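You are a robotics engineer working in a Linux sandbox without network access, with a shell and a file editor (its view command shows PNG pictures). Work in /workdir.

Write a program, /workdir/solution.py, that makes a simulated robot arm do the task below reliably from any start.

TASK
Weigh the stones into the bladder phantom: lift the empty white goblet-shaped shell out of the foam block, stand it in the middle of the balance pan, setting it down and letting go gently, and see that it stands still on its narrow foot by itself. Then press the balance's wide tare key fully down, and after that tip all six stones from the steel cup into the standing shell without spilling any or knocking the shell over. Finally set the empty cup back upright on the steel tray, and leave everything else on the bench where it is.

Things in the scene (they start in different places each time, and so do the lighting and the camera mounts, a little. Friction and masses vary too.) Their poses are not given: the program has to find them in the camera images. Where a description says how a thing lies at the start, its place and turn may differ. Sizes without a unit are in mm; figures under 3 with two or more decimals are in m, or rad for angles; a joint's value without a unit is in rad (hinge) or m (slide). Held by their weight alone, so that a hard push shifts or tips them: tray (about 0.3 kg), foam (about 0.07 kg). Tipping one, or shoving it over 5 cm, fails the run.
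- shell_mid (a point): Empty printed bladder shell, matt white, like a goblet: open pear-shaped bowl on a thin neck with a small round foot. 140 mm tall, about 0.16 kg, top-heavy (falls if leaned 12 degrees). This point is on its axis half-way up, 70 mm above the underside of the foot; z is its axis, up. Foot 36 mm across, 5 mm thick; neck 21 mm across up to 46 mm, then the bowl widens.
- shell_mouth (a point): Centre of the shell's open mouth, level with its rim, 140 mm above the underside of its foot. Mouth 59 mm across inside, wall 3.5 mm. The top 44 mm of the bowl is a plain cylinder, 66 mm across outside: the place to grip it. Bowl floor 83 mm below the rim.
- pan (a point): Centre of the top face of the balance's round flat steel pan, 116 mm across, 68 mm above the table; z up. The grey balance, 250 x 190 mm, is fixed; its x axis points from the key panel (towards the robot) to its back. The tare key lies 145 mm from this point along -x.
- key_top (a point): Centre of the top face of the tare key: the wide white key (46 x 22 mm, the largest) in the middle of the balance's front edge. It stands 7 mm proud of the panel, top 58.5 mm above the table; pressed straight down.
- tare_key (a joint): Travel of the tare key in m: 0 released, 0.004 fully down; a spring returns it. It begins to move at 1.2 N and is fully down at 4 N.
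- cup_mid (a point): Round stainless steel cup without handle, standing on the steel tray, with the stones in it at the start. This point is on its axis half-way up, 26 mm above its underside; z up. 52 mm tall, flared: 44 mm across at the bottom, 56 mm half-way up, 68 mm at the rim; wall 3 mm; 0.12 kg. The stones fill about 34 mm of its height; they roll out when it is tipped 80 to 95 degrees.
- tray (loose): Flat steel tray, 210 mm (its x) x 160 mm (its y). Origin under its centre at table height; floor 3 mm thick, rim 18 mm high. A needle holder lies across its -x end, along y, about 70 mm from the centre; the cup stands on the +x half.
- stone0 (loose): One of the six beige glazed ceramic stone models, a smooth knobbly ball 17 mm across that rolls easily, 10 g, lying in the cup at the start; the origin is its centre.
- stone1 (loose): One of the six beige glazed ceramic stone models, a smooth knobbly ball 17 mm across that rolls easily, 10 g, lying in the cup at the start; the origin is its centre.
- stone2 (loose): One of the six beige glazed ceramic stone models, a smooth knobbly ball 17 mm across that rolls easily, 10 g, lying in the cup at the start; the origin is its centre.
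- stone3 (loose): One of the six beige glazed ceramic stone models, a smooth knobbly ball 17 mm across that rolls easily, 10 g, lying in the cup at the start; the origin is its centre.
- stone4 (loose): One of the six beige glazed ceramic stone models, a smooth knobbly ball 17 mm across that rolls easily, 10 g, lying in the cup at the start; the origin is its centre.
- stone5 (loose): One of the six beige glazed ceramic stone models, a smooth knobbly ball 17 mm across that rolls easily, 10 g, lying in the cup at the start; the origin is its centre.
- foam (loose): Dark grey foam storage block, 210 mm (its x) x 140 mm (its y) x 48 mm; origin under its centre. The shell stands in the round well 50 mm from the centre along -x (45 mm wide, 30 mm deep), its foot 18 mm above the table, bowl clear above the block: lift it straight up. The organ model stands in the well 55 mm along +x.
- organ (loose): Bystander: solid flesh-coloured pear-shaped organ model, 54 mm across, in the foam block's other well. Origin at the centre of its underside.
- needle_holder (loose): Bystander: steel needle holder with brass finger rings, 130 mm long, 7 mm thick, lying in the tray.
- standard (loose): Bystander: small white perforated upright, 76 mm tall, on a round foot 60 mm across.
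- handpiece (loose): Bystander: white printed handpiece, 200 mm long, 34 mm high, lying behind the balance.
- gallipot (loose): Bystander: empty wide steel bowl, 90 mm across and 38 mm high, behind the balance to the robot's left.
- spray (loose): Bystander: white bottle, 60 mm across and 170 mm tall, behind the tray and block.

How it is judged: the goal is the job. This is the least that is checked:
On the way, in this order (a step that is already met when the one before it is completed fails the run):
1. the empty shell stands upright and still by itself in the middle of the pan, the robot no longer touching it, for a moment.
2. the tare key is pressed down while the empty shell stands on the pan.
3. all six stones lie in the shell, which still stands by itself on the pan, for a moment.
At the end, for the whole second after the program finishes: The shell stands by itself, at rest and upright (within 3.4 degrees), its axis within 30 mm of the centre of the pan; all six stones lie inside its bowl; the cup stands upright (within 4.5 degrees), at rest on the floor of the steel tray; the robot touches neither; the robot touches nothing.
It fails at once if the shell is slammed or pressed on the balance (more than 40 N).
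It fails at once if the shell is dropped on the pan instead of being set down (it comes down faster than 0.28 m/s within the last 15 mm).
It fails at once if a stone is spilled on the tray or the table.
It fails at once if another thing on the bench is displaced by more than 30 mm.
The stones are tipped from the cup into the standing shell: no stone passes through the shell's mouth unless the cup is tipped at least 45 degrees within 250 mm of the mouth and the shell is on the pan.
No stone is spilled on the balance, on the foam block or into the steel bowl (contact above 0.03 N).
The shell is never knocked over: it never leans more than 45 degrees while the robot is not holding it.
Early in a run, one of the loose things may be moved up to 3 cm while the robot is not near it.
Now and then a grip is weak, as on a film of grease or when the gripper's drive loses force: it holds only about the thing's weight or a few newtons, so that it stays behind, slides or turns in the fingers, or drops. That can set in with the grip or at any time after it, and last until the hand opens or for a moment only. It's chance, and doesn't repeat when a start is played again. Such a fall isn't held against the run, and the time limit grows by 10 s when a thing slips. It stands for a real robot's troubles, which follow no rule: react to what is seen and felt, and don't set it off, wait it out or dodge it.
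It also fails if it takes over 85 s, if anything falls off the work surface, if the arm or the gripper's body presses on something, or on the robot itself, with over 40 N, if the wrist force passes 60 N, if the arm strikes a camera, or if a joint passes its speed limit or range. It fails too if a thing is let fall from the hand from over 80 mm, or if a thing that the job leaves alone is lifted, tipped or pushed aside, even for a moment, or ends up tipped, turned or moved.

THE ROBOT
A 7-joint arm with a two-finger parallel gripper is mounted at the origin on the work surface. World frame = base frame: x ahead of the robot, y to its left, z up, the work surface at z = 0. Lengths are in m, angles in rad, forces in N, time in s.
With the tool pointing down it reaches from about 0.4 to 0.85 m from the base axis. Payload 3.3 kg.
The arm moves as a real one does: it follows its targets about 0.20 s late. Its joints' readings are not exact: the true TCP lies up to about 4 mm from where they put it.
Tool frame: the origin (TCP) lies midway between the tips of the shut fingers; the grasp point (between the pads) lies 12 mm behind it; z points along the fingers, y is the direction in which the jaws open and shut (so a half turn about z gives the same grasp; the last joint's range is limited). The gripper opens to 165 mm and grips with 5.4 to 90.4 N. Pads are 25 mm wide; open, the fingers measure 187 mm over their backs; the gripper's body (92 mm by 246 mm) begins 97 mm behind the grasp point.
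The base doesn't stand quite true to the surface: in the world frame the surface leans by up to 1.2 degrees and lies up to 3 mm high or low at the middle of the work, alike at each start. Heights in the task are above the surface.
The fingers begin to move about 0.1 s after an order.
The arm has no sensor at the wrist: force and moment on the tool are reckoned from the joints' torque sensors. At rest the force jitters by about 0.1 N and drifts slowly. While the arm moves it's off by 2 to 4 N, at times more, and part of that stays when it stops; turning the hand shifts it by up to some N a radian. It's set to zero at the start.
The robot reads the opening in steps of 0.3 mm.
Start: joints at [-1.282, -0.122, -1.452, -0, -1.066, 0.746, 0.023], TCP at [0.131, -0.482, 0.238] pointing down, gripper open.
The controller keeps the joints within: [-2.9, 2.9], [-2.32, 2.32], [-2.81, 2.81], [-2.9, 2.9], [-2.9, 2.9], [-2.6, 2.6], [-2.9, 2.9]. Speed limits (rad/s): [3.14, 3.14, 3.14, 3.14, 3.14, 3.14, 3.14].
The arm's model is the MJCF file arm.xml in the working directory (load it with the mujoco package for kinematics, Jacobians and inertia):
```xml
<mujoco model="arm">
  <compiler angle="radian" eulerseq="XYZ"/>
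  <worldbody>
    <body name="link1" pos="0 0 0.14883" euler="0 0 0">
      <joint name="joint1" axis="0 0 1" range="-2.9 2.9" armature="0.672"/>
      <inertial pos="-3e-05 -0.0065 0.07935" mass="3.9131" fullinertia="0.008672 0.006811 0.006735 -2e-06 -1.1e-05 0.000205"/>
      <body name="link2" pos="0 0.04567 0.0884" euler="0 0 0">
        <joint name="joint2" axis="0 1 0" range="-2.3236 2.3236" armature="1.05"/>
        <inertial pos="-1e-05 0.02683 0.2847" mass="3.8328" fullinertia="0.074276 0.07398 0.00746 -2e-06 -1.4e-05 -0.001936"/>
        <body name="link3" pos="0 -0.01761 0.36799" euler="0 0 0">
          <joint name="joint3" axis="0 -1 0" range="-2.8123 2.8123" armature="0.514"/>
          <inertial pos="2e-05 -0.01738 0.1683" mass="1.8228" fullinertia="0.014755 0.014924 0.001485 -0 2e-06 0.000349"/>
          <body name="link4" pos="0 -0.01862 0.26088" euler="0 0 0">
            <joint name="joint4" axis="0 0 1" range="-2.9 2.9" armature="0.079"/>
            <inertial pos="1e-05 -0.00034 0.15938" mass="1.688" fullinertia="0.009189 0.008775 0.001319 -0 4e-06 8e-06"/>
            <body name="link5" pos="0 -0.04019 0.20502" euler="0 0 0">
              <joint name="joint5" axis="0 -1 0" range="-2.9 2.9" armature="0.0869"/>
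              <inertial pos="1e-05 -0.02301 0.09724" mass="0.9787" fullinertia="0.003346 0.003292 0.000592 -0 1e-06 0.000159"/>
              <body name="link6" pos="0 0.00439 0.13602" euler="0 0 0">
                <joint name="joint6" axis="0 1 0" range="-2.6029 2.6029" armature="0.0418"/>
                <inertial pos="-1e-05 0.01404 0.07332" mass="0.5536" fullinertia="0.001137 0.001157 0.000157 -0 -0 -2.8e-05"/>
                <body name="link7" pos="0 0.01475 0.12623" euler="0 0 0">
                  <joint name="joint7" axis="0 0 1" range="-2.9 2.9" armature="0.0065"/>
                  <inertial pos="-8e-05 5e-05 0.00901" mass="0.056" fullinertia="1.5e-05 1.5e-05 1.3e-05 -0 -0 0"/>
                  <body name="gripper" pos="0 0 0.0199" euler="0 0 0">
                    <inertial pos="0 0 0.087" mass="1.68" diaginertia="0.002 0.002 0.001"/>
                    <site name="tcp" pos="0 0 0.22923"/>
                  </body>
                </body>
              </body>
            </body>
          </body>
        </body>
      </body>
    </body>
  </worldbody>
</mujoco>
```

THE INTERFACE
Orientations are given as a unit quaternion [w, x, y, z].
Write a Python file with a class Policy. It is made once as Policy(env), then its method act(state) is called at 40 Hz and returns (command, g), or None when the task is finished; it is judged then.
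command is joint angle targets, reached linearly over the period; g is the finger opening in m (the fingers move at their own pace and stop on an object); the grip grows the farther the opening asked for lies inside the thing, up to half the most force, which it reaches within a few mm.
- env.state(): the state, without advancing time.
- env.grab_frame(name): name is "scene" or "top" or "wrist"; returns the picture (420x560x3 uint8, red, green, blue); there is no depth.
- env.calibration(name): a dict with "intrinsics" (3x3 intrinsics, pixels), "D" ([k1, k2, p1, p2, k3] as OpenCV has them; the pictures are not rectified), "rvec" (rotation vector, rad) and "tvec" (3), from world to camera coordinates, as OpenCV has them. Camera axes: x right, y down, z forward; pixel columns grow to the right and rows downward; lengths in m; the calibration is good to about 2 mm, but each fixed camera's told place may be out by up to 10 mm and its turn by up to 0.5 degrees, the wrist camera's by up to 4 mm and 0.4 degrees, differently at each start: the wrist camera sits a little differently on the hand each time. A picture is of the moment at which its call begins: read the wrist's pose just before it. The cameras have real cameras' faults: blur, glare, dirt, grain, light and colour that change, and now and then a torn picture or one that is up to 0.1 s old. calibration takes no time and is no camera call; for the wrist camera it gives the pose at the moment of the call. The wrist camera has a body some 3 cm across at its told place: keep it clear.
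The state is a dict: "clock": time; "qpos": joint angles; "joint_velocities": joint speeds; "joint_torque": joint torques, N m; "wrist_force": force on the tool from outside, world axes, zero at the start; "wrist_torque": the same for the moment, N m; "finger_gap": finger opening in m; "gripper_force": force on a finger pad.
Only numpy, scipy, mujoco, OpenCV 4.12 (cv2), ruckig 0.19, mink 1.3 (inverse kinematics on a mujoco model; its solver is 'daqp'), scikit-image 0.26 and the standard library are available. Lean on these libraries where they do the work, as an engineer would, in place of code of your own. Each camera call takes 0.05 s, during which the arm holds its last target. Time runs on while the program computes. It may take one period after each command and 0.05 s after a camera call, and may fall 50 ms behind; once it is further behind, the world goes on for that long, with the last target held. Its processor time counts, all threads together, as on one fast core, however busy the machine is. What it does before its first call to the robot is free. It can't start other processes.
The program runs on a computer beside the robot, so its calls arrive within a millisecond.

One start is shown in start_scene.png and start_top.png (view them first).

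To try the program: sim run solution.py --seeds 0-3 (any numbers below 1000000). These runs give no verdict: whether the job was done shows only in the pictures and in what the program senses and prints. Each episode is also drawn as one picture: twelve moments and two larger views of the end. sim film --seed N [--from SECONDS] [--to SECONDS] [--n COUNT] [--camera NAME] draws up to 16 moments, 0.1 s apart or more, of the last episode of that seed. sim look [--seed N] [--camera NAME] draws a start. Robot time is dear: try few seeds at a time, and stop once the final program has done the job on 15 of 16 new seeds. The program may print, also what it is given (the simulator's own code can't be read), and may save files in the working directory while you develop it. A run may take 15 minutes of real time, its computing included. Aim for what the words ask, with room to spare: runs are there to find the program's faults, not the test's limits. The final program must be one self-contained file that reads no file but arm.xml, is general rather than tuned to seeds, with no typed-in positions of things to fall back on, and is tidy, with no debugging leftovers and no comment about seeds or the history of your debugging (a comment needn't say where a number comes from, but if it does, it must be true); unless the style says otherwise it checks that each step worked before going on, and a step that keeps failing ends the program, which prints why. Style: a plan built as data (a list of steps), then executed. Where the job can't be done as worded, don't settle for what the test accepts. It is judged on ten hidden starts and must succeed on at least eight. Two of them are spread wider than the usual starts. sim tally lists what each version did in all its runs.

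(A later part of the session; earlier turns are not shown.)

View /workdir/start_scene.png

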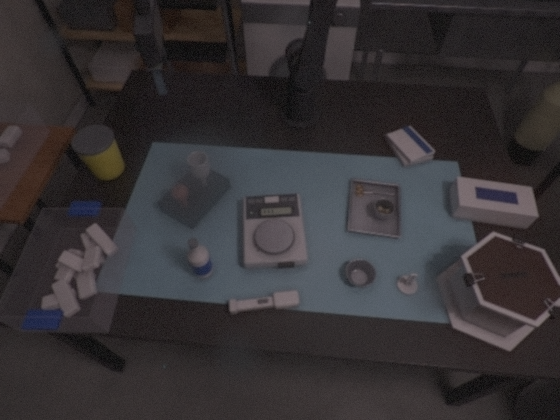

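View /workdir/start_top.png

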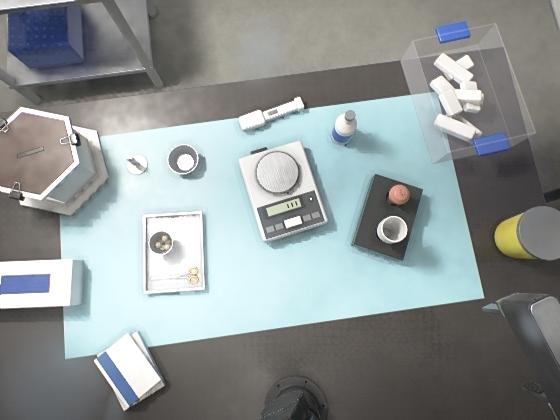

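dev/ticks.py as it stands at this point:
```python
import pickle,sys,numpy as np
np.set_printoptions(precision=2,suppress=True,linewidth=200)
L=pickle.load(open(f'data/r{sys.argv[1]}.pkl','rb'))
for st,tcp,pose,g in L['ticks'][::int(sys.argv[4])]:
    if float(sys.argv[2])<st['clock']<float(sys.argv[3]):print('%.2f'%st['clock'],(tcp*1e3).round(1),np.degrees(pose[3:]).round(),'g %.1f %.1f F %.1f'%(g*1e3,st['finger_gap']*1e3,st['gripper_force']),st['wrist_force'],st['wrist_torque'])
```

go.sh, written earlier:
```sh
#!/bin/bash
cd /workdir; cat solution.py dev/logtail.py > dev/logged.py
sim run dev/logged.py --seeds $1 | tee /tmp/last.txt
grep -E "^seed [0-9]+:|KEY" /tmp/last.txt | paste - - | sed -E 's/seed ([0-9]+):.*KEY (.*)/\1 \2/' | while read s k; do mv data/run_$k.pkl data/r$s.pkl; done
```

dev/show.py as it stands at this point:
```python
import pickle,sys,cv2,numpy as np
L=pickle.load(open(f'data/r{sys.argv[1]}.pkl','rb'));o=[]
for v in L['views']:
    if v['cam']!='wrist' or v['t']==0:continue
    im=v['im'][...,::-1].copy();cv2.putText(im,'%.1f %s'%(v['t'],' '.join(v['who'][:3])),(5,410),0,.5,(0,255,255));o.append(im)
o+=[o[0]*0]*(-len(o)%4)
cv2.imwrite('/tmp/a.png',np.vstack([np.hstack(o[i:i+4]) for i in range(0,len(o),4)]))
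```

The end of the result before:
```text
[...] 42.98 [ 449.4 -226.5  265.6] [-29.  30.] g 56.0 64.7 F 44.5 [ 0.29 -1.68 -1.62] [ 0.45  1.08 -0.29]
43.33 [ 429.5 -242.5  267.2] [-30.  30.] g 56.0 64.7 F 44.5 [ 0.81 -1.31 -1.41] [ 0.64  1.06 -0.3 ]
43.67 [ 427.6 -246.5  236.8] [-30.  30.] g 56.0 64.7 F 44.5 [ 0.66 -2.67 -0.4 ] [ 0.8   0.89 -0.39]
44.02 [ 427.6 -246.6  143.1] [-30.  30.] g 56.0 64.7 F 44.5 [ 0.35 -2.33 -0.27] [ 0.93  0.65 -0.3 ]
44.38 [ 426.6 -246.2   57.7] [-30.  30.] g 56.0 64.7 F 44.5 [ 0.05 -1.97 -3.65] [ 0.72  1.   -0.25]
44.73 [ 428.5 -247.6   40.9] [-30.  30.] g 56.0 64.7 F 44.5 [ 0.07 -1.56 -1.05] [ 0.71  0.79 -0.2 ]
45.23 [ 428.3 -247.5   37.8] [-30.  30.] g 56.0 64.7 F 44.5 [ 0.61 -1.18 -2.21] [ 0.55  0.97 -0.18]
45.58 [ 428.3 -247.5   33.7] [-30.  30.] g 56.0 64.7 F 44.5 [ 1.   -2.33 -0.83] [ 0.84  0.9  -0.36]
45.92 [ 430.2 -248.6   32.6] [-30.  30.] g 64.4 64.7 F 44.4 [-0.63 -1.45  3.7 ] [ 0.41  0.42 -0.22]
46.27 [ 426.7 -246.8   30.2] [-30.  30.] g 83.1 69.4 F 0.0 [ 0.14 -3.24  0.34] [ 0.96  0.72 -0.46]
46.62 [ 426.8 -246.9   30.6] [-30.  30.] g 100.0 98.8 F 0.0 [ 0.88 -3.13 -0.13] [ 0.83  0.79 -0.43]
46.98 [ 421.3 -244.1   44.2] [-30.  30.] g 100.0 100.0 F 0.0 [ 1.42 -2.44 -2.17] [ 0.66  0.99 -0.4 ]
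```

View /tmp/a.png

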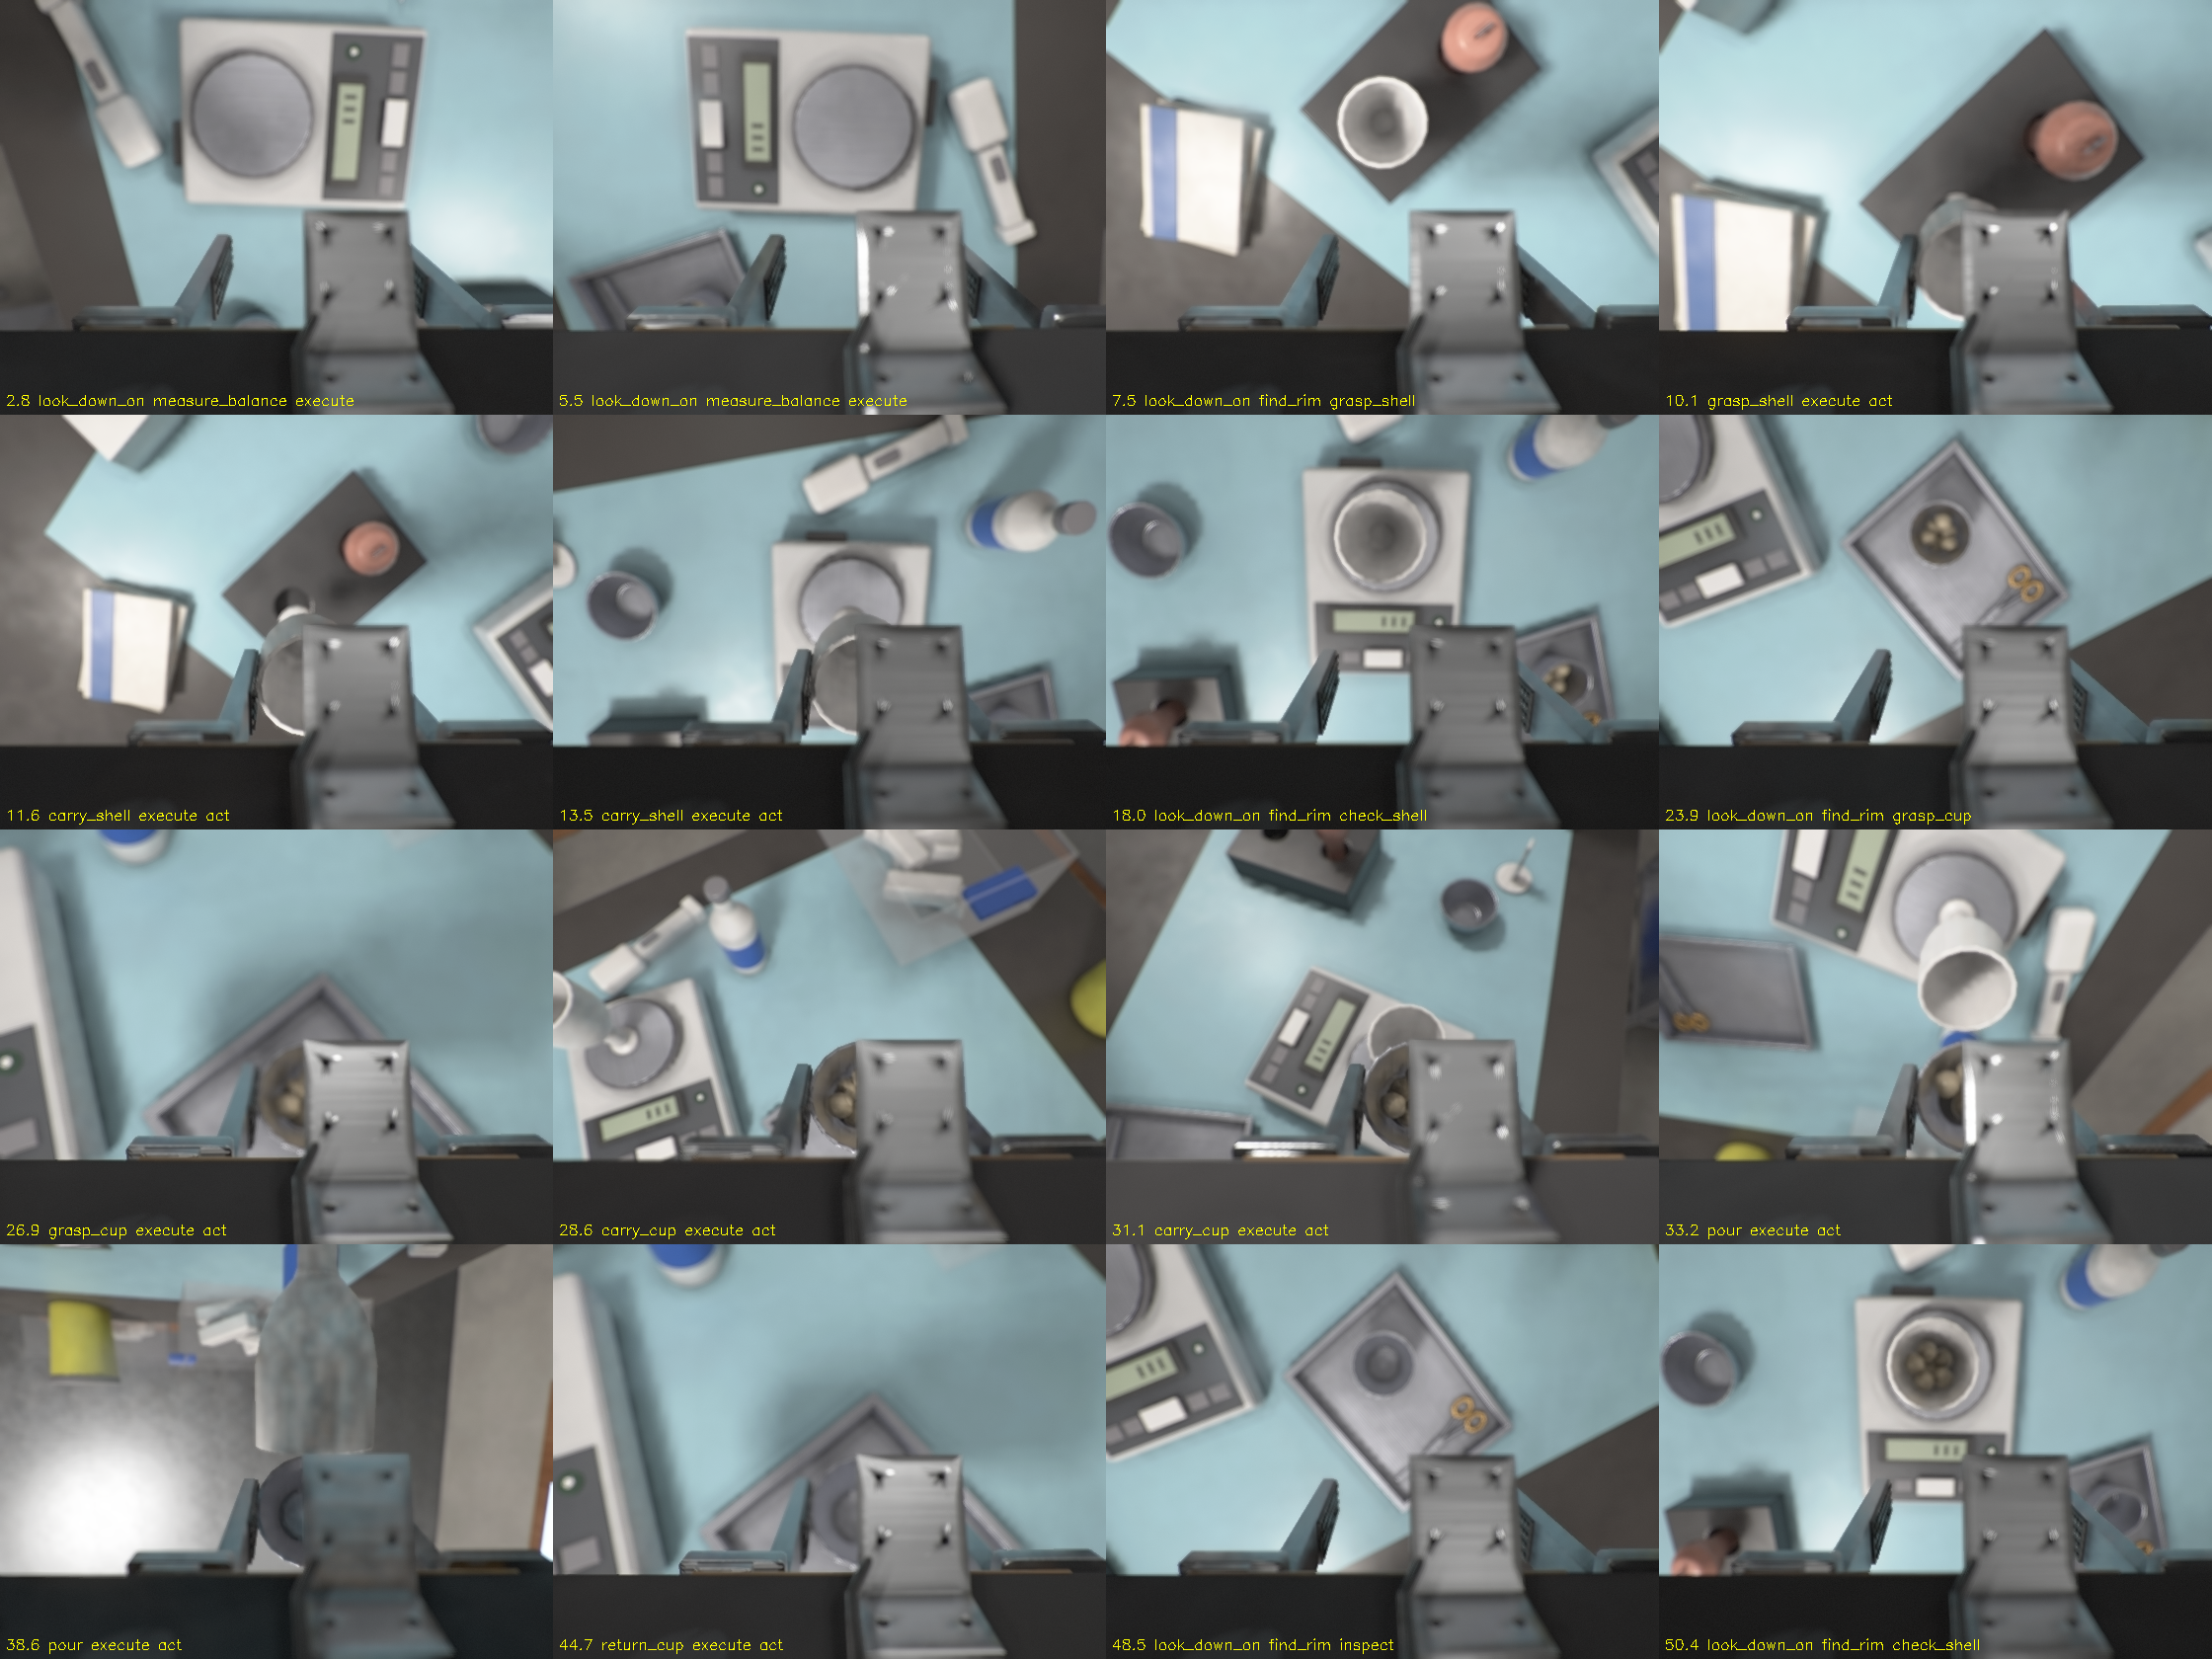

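```bash
cd /workdir; dev/go.sh 0-5 | grep -vE "survey|balance|^    [0-9.]+ [a-z_]+$|drawn"; cat > dev/grips.py <<'E'
import pickle,sys,numpy as np
for s in sys.argv[1:]:
    L=pickle.load(open(f'data/r{s}.pkl','rb'));last=None;out=[]
    for st,tcp,pose,g in L['ticks']:
        if 0.04<g<0.0565:
            k=(st['finger_gap']*1e3,st['gripper_force'])
            if last is None or abs(k[0]-last[0])>.5 or abs(k[1]-last[1])>4:out.append('%.2f:%.1f/%.0f'%(st['clock'],*k));last=k
    print(s,' '.join(out))
E
python dev/grips.py 0 1 2 3 4 5
cat > dev/ends.py <<'E'
import pickle,sys,cv2,numpy as np
rows=[]
for s in sys.argv[1:]:
    L=pickle.load(open(f'data/r{s}.pkl','rb'));V=[v for v in L['views'] if v['cam']=='wrist']
    o=[v['im'][30:330,200:380,::-1].copy() for v in V[3:]][-14:]
    o+=[o[0]*0]*(14-len(o));r=np.hstack(o);cv2.putText(r,s,(5,25),0,.8,(0,0,255),2);rows.append(r)
cv2.imwrite('/tmp/a.png',np.vstack(rows))
E
python dev/ends.py 0 1 2 3 4 5
```

View /tmp/a.png

```text
seed 0: ran (51.95 s, 0.75 s of it while the program computed)
  peaks (forces smoothed over 0.04 s; joint_speed as a share of its limit): {'wrist_N': 12.93, 'joint_speed': 0.71}
  printed:
    KEY 2.66551
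    mount [-0.0024  0.0005  0.    ]
    shell Match(xy=array([0.5235, 0.326 ]), yaw=0.0, score=np.float32(0.57553476)) [-0.001 -0.001]
    pan touch True -3.5563042235620124e-05
    shell Match(xy=array([ 0.615 , -0.0265]), yaw=0.0, score=np.float32(0.5382397)) [-0.003  0.009]
    key True [ 0.0001 -0.     -0.0043]
    cup Match(xy=array([ 0.604, -0.366]), yaw=0.0, score=np.float32(0.47332665)) [-0.002 -0.006]
    tray touch True 0.00027650091800274224
    cup Match(xy=array([ 0.604, -0.368]), yaw=0.0, score=np.float32(0.43939793)) [ 0.    -0.002]
    shell Match(xy=array([ 0.622 , -0.0375]), yaw=0.0, score=np.float32(0.5506599)) [ 0.004 -0.002]
seed 1: ran (52.37 s, 0.79 s of it while the program computed)
  peaks (forces smoothed over 0.04 s; joint_speed as a share of its limit): {'wrist_N': 13.03, 'joint_speed': 0.69}
  printed:
    KEY 2.63449
    mount [-0.002  -0.0025  0.    ]
    shell Match(xy=array([0.3815, 0.259 ]), yaw=0.0, score=np.float32(0.69748235)) [ 0.009 -0.01 ]
    pan touch True -4.964623492209608e-05
    shell Match(xy=array([0.612 , 0.0545]), yaw=0.0, score=np.float32(0.5163082)) [ 0.    -0.001]
    key True [ 0.0001 -0.     -0.0043]
    cup Match(xy=array([ 0.424, -0.371]), yaw=0.0, score=np.float32(0.40751332)) [ 0.006 -0.015]
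    tray touch True 6.494868818692628e-05
    cup Match(xy=array([ 0.424, -0.373]), yaw=0.0, score=np.float32(0.3702879)) [ 0.    -0.002]
    shell Match(xy=array([0.612 , 0.0555]), yaw=0.0, score=np.float32(0.50305355)) [0. 0.]
seed 2: ran (52.0 s, 0.75 s of it while the program computed)
  peaks (forces smoothed over 0.04 s; joint_speed as a share of its limit): {'wrist_N': 13.2, 'joint_speed': 0.69}
  printed:
    KEY 2.58394
    mount [-0.003   0.0027  0.    ]
    shell Match(xy=array([0.5116, 0.2385]), yaw=0.0, score=np.float32(0.71931875)) [-0.008 -0.004]
    pan touch True -4.3618848735965665e-05
    shell Match(xy=array([ 0.601 , -0.0305]), yaw=0.0, score=np.float32(0.6678723)) [0.001 0.   ]
    key True [ 0.0001 -0.     -0.0043]
    cup Match(xy=array([ 0.447, -0.398]), yaw=0.0, score=np.float32(0.45711336)) [-0.007 -0.002]
    tray touch True 0.0012979379328210833
    cup Match(xy=array([ 0.449, -0.399]), yaw=0.0, score=np.float32(0.3621129)) [ 0.002 -0.001]
    shell Match(xy=array([ 0.6   , -0.0315]), yaw=0.0, score=np.float32(0.6644522)) [ 0.    -0.001]
seed 3: ran (52.18 s, 0.78 s of it while the program computed)
  peaks (forces smoothed over 0.04 s; joint_speed as a share of its limit): {'wrist_N': 12.09, 'joint_speed': 0.72}
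  printed:
    KEY 2.71038
    mount [-0.001  -0.0001  0.    ]
    shell Match(xy=array([0.4761, 0.4116]), yaw=0.0, score=np.float32(0.6738547)) [0.003 0.01 ]
    pan touch True -9.248519763979668e-05
    shell Match(xy=array([ 0.59 , -0.026]), yaw=0.0, score=np.float32(0.67966264)) [ 0.001 -0.001]
    key True [ 0.0001  0.0001 -0.0043]
    cup Match(xy=array([ 0.474, -0.348]), yaw=0.0, score=np.float32(0.5028584)) [0. 0.]
    tray touch True 0.00013496458116722676
    cup Match(xy=array([ 0.474, -0.351]), yaw=0.0, score=np.float32(0.48877653)) [ 0.    -0.003]
    shell Match(xy=array([ 0.59 , -0.026]), yaw=0.0, score=np.float32(0.6565098)) [ 0.001 -0.001]
seed 4: ran (51.3 s, 0.68 s of it while the program computed)
  peaks (forces smoothed over 0.04 s; joint_speed as a share of its limit): {'wrist_N': 11.38, 'joint_speed': 0.71}
  printed:
    KEY 2.76888
    mount [-0.0011 -0.0003  0.    ]
    shell Match(xy=array([0.4085, 0.315 ]), yaw=0.0, score=np.float32(0.6857147)) [0.008 0.   ]
    pan touch True -5.451738856601662e-05
    shell Match(xy=array([ 0.6365, -0.012 ]), yaw=0.0, score=np.float32(0.619447)) [0. 0.]
    key True [ 0.0001 -0.     -0.0043]
    cup Match(xy=array([ 0.593, -0.298]), yaw=0.0, score=np.float32(0.49588013)) [ 0.019 -0.006]
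    tray touch True 0.0056597148875515285
    cup Match(xy=array([ 0.604, -0.304]), yaw=0.0, score=np.float32(0.5182138)) [ 0.011 -0.006]
    shell Match(xy=array([ 0.6365, -0.013 ]), yaw=0.0, score=np.float32(0.6216158)) [ 0.    -0.001]
seed 5: ran (52.01 s, 0.68 s of it while the program computed)
  peaks (forces smoothed over 0.04 s; joint_speed as a share of its limit): {'wrist_N': 11.45, 'joint_speed': 0.69}
  printed:
    KEY 2.56467
    mount [ 0.0022  0.0024 -0.    ]
    shell Match(xy=array([ 0.3999, -0.3028]), yaw=0.0, score=np.float32(0.6850871)) [ 0.006 -0.001]
    pan touch True -8.254533714921464e-05
    shell Match(xy=array([0.6325, 0.027 ]), yaw=0.0, score=np.float32(0.67420447)) [0.002 0.   ]
    key True [ 0.0001  0.     -0.0043]
    cup Match(xy=array([0.418, 0.297]), yaw=0.0, score=np.float32(0.49330163)) [0.    0.001]
    tray touch True 0.00017902249381685637
    cup Match(xy=array([0.421, 0.296]), yaw=0.0, score=np.float32(0.46713468)) [ 0.003 -0.001]
    shell Match(xy=array([0.6315, 0.027 ]), yaw=0.0, score=np.float32(0.6862167)) [0.001 0.   ]
6 run
0 9.55:66.7/0 9.57:65.0/0 9.60:63.8/45 26.50:67.0/5 26.52:65.6/35 26.55:65.0/45
1 10.14:66.7/0 10.17:65.0/4 10.19:64.1/45 26.84:67.0/0 26.87:65.3/5 26.89:64.1/45
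2 9.70:66.7/0 9.72:65.3/26 9.75:64.7/45 26.45:67.0/7 26.48:65.6/44
3 9.72:66.7/0 9.75:65.0/17 9.78:64.4/45 26.80:67.0/0 26.82:65.3/4 26.85:64.1/45
4 9.65:66.7/0 9.68:65.0/11 9.70:64.4/45 26.50:67.0/0 26.52:65.3/1 26.55:64.1/45 26.73:64.1/30 26.75:64.4/23 31.90:63.8/45
5 10.01:66.7/0 10.03:65.0/0 10.06:63.5/34 10.08:63.2/45 26.73:67.0/0 26.76:65.3/13 26.78:64.4/44
```

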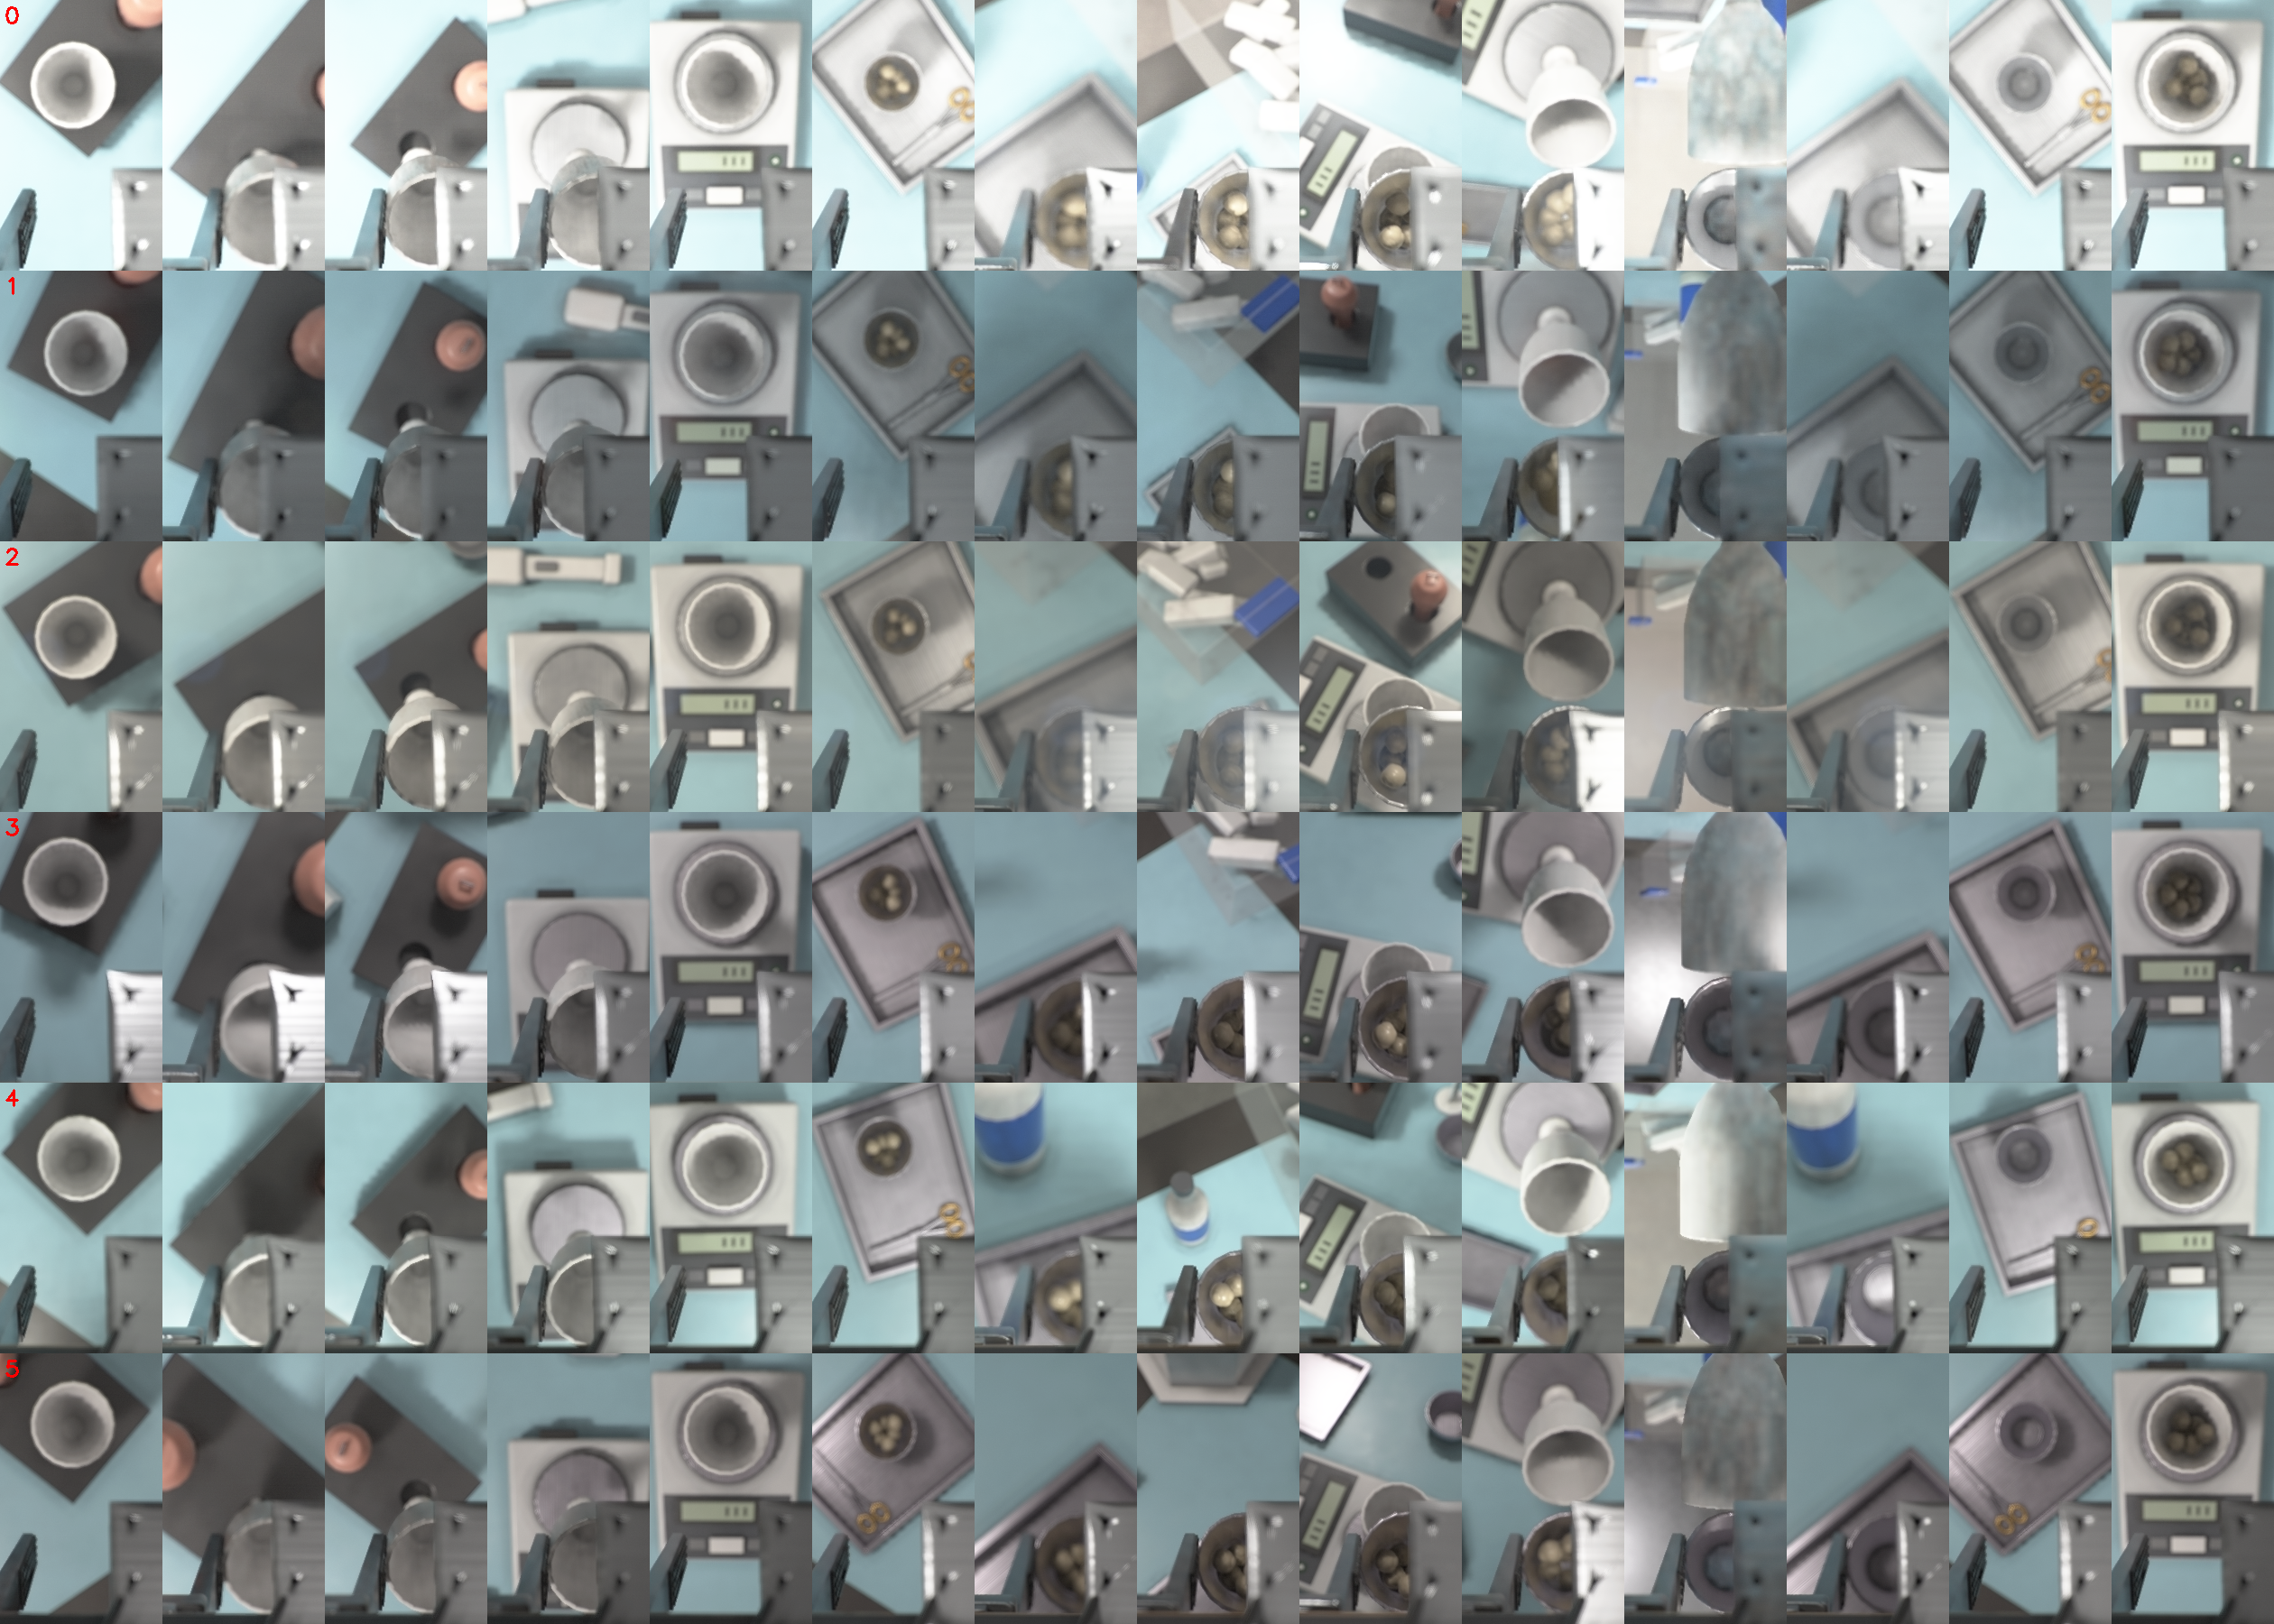

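```bash
cd /workdir; python dev/ticks.py 4 26.4 33 6; sim film --seed 4 --from 26.5 --to 47 --n 16 --camera wrist; python - <<'E'
import pickle,cv2,numpy as np
rows=[]
for s in [4,3,0,1]:
    L=pickle.load(open(f'data/r{s}.pkl','rb'));V=[v for v in L['views'] if v['cam']=='wrist']
    rows.append(np.hstack([cv2.resize(cv2.normalize(v['im'][170:340,230:350,::-1].copy(),None,0,255,cv2.NORM_MINMAX),None,fx=2.5,fy=2.5,interpolation=cv2.INTER_CUBIC) for v in V[9:15]]))
cv2.imwrite('/tmp/a.png',np.vstack(rows))
E
```

View /tmp/a.png

```text
26.52 [ 604.6 -303.9   32.5] [-27.  30.] g 56.0 65.3 F 1.5 [3.46 1.34 0.94] [0.33 0.22 0.14]
26.68 [ 604.6 -304.    32.5] [-27.  30.] g 56.0 63.8 F 44.2 [3.36 1.09 1.35] [0.41 0.18 0.19]
26.82 [ 604.6 -303.9   32.5] [-27.  30.] g 56.0 64.4 F 20.1 [3.61 1.43 1.01] [0.49 0.15 0.25]
27.12 [ 604.6 -303.9   32.5] [-27.  30.] g 56.0 64.4 F 20.0 [3.45 1.51 0.52] [0.54 0.23 0.25]
27.27 [ 604.3 -303.9   34.3] [-27.  30.] g 56.0 64.4 F 20.0 [ 3.28  0.47 -1.6 ] [0.48 0.39 0.11]
27.43 [ 603.7 -303.9   50. ] [-27.  30.] g 56.0 64.4 F 20.0 [ 2.63  0.6  -3.94] [0.55 0.67 0.11]
27.57 [ 604.9 -304.5   83.6] [-27.  30.] g 56.0 64.4 F 20.0 [ 2.37 -0.75 -2.85] [ 0.37  0.65 -0.04]
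27.73 [ 606.1 -305.   126.3] [-27.  30.] g 56.0 64.4 F 20.0 [ 2.69 -1.32 -3.75] [ 0.36  0.77 -0.08]
27.88 [ 606.3 -305.2  170.8] [-27.  30.] g 56.0 64.4 F 20.0 [ 2.19 -0.54 -2.84] [ 0.4   0.74 -0.03]
28.02 [ 606.6 -305.3  213.9] [-27.  30.] g 56.0 64.4 F 20.0 [ 2.47 -0.26 -1.77] [0.4  0.63 0.01]
28.18 [ 606.5 -305.3  246.5] [-27.  30.] g 56.0 64.4 F 20.0 [ 3.28 -0.5  -0.46] [0.36 0.43 0.01]
28.32 [ 605.6 -304.7  262.2] [-27.  30.] g 56.0 64.4 F 20.0 [ 2.99 -0.62 -0.46] [ 0.33  0.46 -0.03]
28.48 [ 604.5 -304.   266.1] [-27.  30.] g 56.0 64.4 F 20.0 [ 3.2  -1.29 -1.21] [ 0.27  0.48 -0.11]
28.77 [ 604.4 -303.8  266.5] [-26.  30.] g 56.0 64.4 F 20.0 [ 2.73 -1.51 -1.22] [ 0.27  0.49 -0.12]
28.93 [ 604.9 -301.7  265.9] [-19.  30.] g 56.0 64.4 F 20.0 [ 1.9  -1.33 -1.13] [ 0.26  0.54 -0.11]
29.07 [ 606.7 -292.2  264.5] [-5. 30.] g 56.0 64.4 F 20.0 [ 3.91  0.09 -1.08] [0.36 0.37 0.08]
29.23 [ 608.7 -271.8  263.9] [12. 30.] g 56.0 64.4 F 20.0 [ 3.51 -0.55 -1.48] [ 0.1   0.49 -0.14]
29.38 [ 611.6 -246.3  263.1] [29. 30.] g 56.0 64.4 F 20.0 [ 3.55 -2.66 -2.28] [-0.37  0.55 -0.43]
29.52 [ 617.7 -214.3  263.5] [46. 30.] g 56.0 64.4 F 20.0 [ 3.34 -1.09 -0.92] [-0.37  0.38 -0.34]
29.68 [ 624.  -181.9  264.5] [63. 30.] g 56.0 64.4 F 20.0 [ 4.45 -1.77 -2.93] [-0.92  0.33 -0.58]
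29.82 [ 630.1 -149.6  265.4] [80. 30.] g 56.0 64.4 F 20.0 [ 6.48 -0.05 -2.11] [-0.84 -0.16 -0.74]
29.98 [ 636.9 -116.8  266. ] [95. 30.] g 56.0 64.4 F 20.0 [ 6.83  1.2  -1.79] [-0.83 -0.44 -0.85]
30.12 [642.7 -85.6 266. ] [103.  30.] g 56.0 64.4 F 20.0 [ 6.69  1.85 -1.63] [-0.73 -0.67 -0.79]
30.27 [646.1 -61.6 265.5] [105.  30.] g 56.0 64.4 F 20.0 [ 8.74  4.6  -1.96] [-0.55 -1.09 -1.09]
30.43 [647.1 -51.9 265.3] [105.  30.] g 56.0 64.4 F 20.0 [ 8.16  3.58 -3.32] [-0.76 -1.15 -0.99]
30.57 [646.5 -49.  264.8] [105.  30.] g 56.0 64.4 F 20.0 [ 6.32  5.09 -2.  ] [-0.45 -0.93 -0.97]
30.73 [646.4 -48.3 257.6] [105.  30.] g 56.0 64.4 F 20.0 [ 7.6   4.67 -1.97] [-0.49 -1.06 -1.06]
30.88 [645.9 -47.6 249.4] [105.  30.] g 56.0 64.4 F 20.0 [ 6.69  3.71 -2.84] [-0.68 -1.02 -0.92]
31.18 [645.9 -46.9 246.2] [105.  30.] g 56.0 64.4 F 20.0 [ 6.26  2.92 -2.58] [-0.73 -0.99 -0.85]
31.32 [645.9 -47.  245.5] [105.  28.] g 56.0 64.4 F 20.0 [ 6.36  3.04 -2.3 ] [-0.7  -1.   -0.85]
31.48 [645.9 -49.6 245.1] [105.  24.] g 56.0 64.4 F 20.0 [ 6.32  3.32 -1.88] [-0.58 -0.95 -0.82]
31.62 [646.6 -50.5 245.7] [105.  18.] g 56.0 64.4 F 20.0 [ 6.89  3.42 -1.89] [-0.46 -1.02 -0.86]
31.77 [647.3 -51.4 246.3] [105.  11.] g 56.0 64.4 F 20.0 [ 6.4   3.19 -1.98] [-0.31 -1.03 -0.75]
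31.93 [647.6 -52.5 246.6] [105.   4.] g 56.0 63.8 F 45.1 [ 6.37  2.49 -0.28] [-0.02 -0.95 -0.61]
32.08 [647.9 -53.4 246.5] [105.  -3.] g 56.0 63.8 F 45.1 [ 4.93  3.05 -1.69] [ 0.19 -0.8  -0.45]
32.23 [648.2 -52.  245.9] [105. -10.] g 56.0 63.8 F 45.1 [ 5.95  4.05 -1.76] [ 0.6  -0.95 -0.45]
32.38 [647.5 -52.  244.6] [105. -16.] g 56.0 63.8 F 45.1 [ 7.    4.82 -2.67] [ 0.94 -1.09 -0.36]
32.52 [646.3 -52.5 242.8] [105. -22.] g 56.0 63.8 F 45.0 [ 6.46  5.4  -1.84] [ 1.27 -0.97 -0.24]
32.67 [646.3 -52.1 241.2] [105. -24.] g 56.0 63.8 F 45.0 [ 5.71  6.1  -1.48] [ 1.56 -0.76 -0.15]
32.83 [646.5 -51.6 240.4] [105. -25.] g 56.0 63.8 F 45.0 [ 5.56  5.91 -1.89] [ 1.65 -0.72 -0.08]
32.98 [647.4 -52.9 240.7] [105. -25.] g 56.0 63.8 F 45.0 [ 6.28  5.22 -2.65] [ 1.59 -0.81  0.01]
picture: /workdir/pics/part_0_4.png
```

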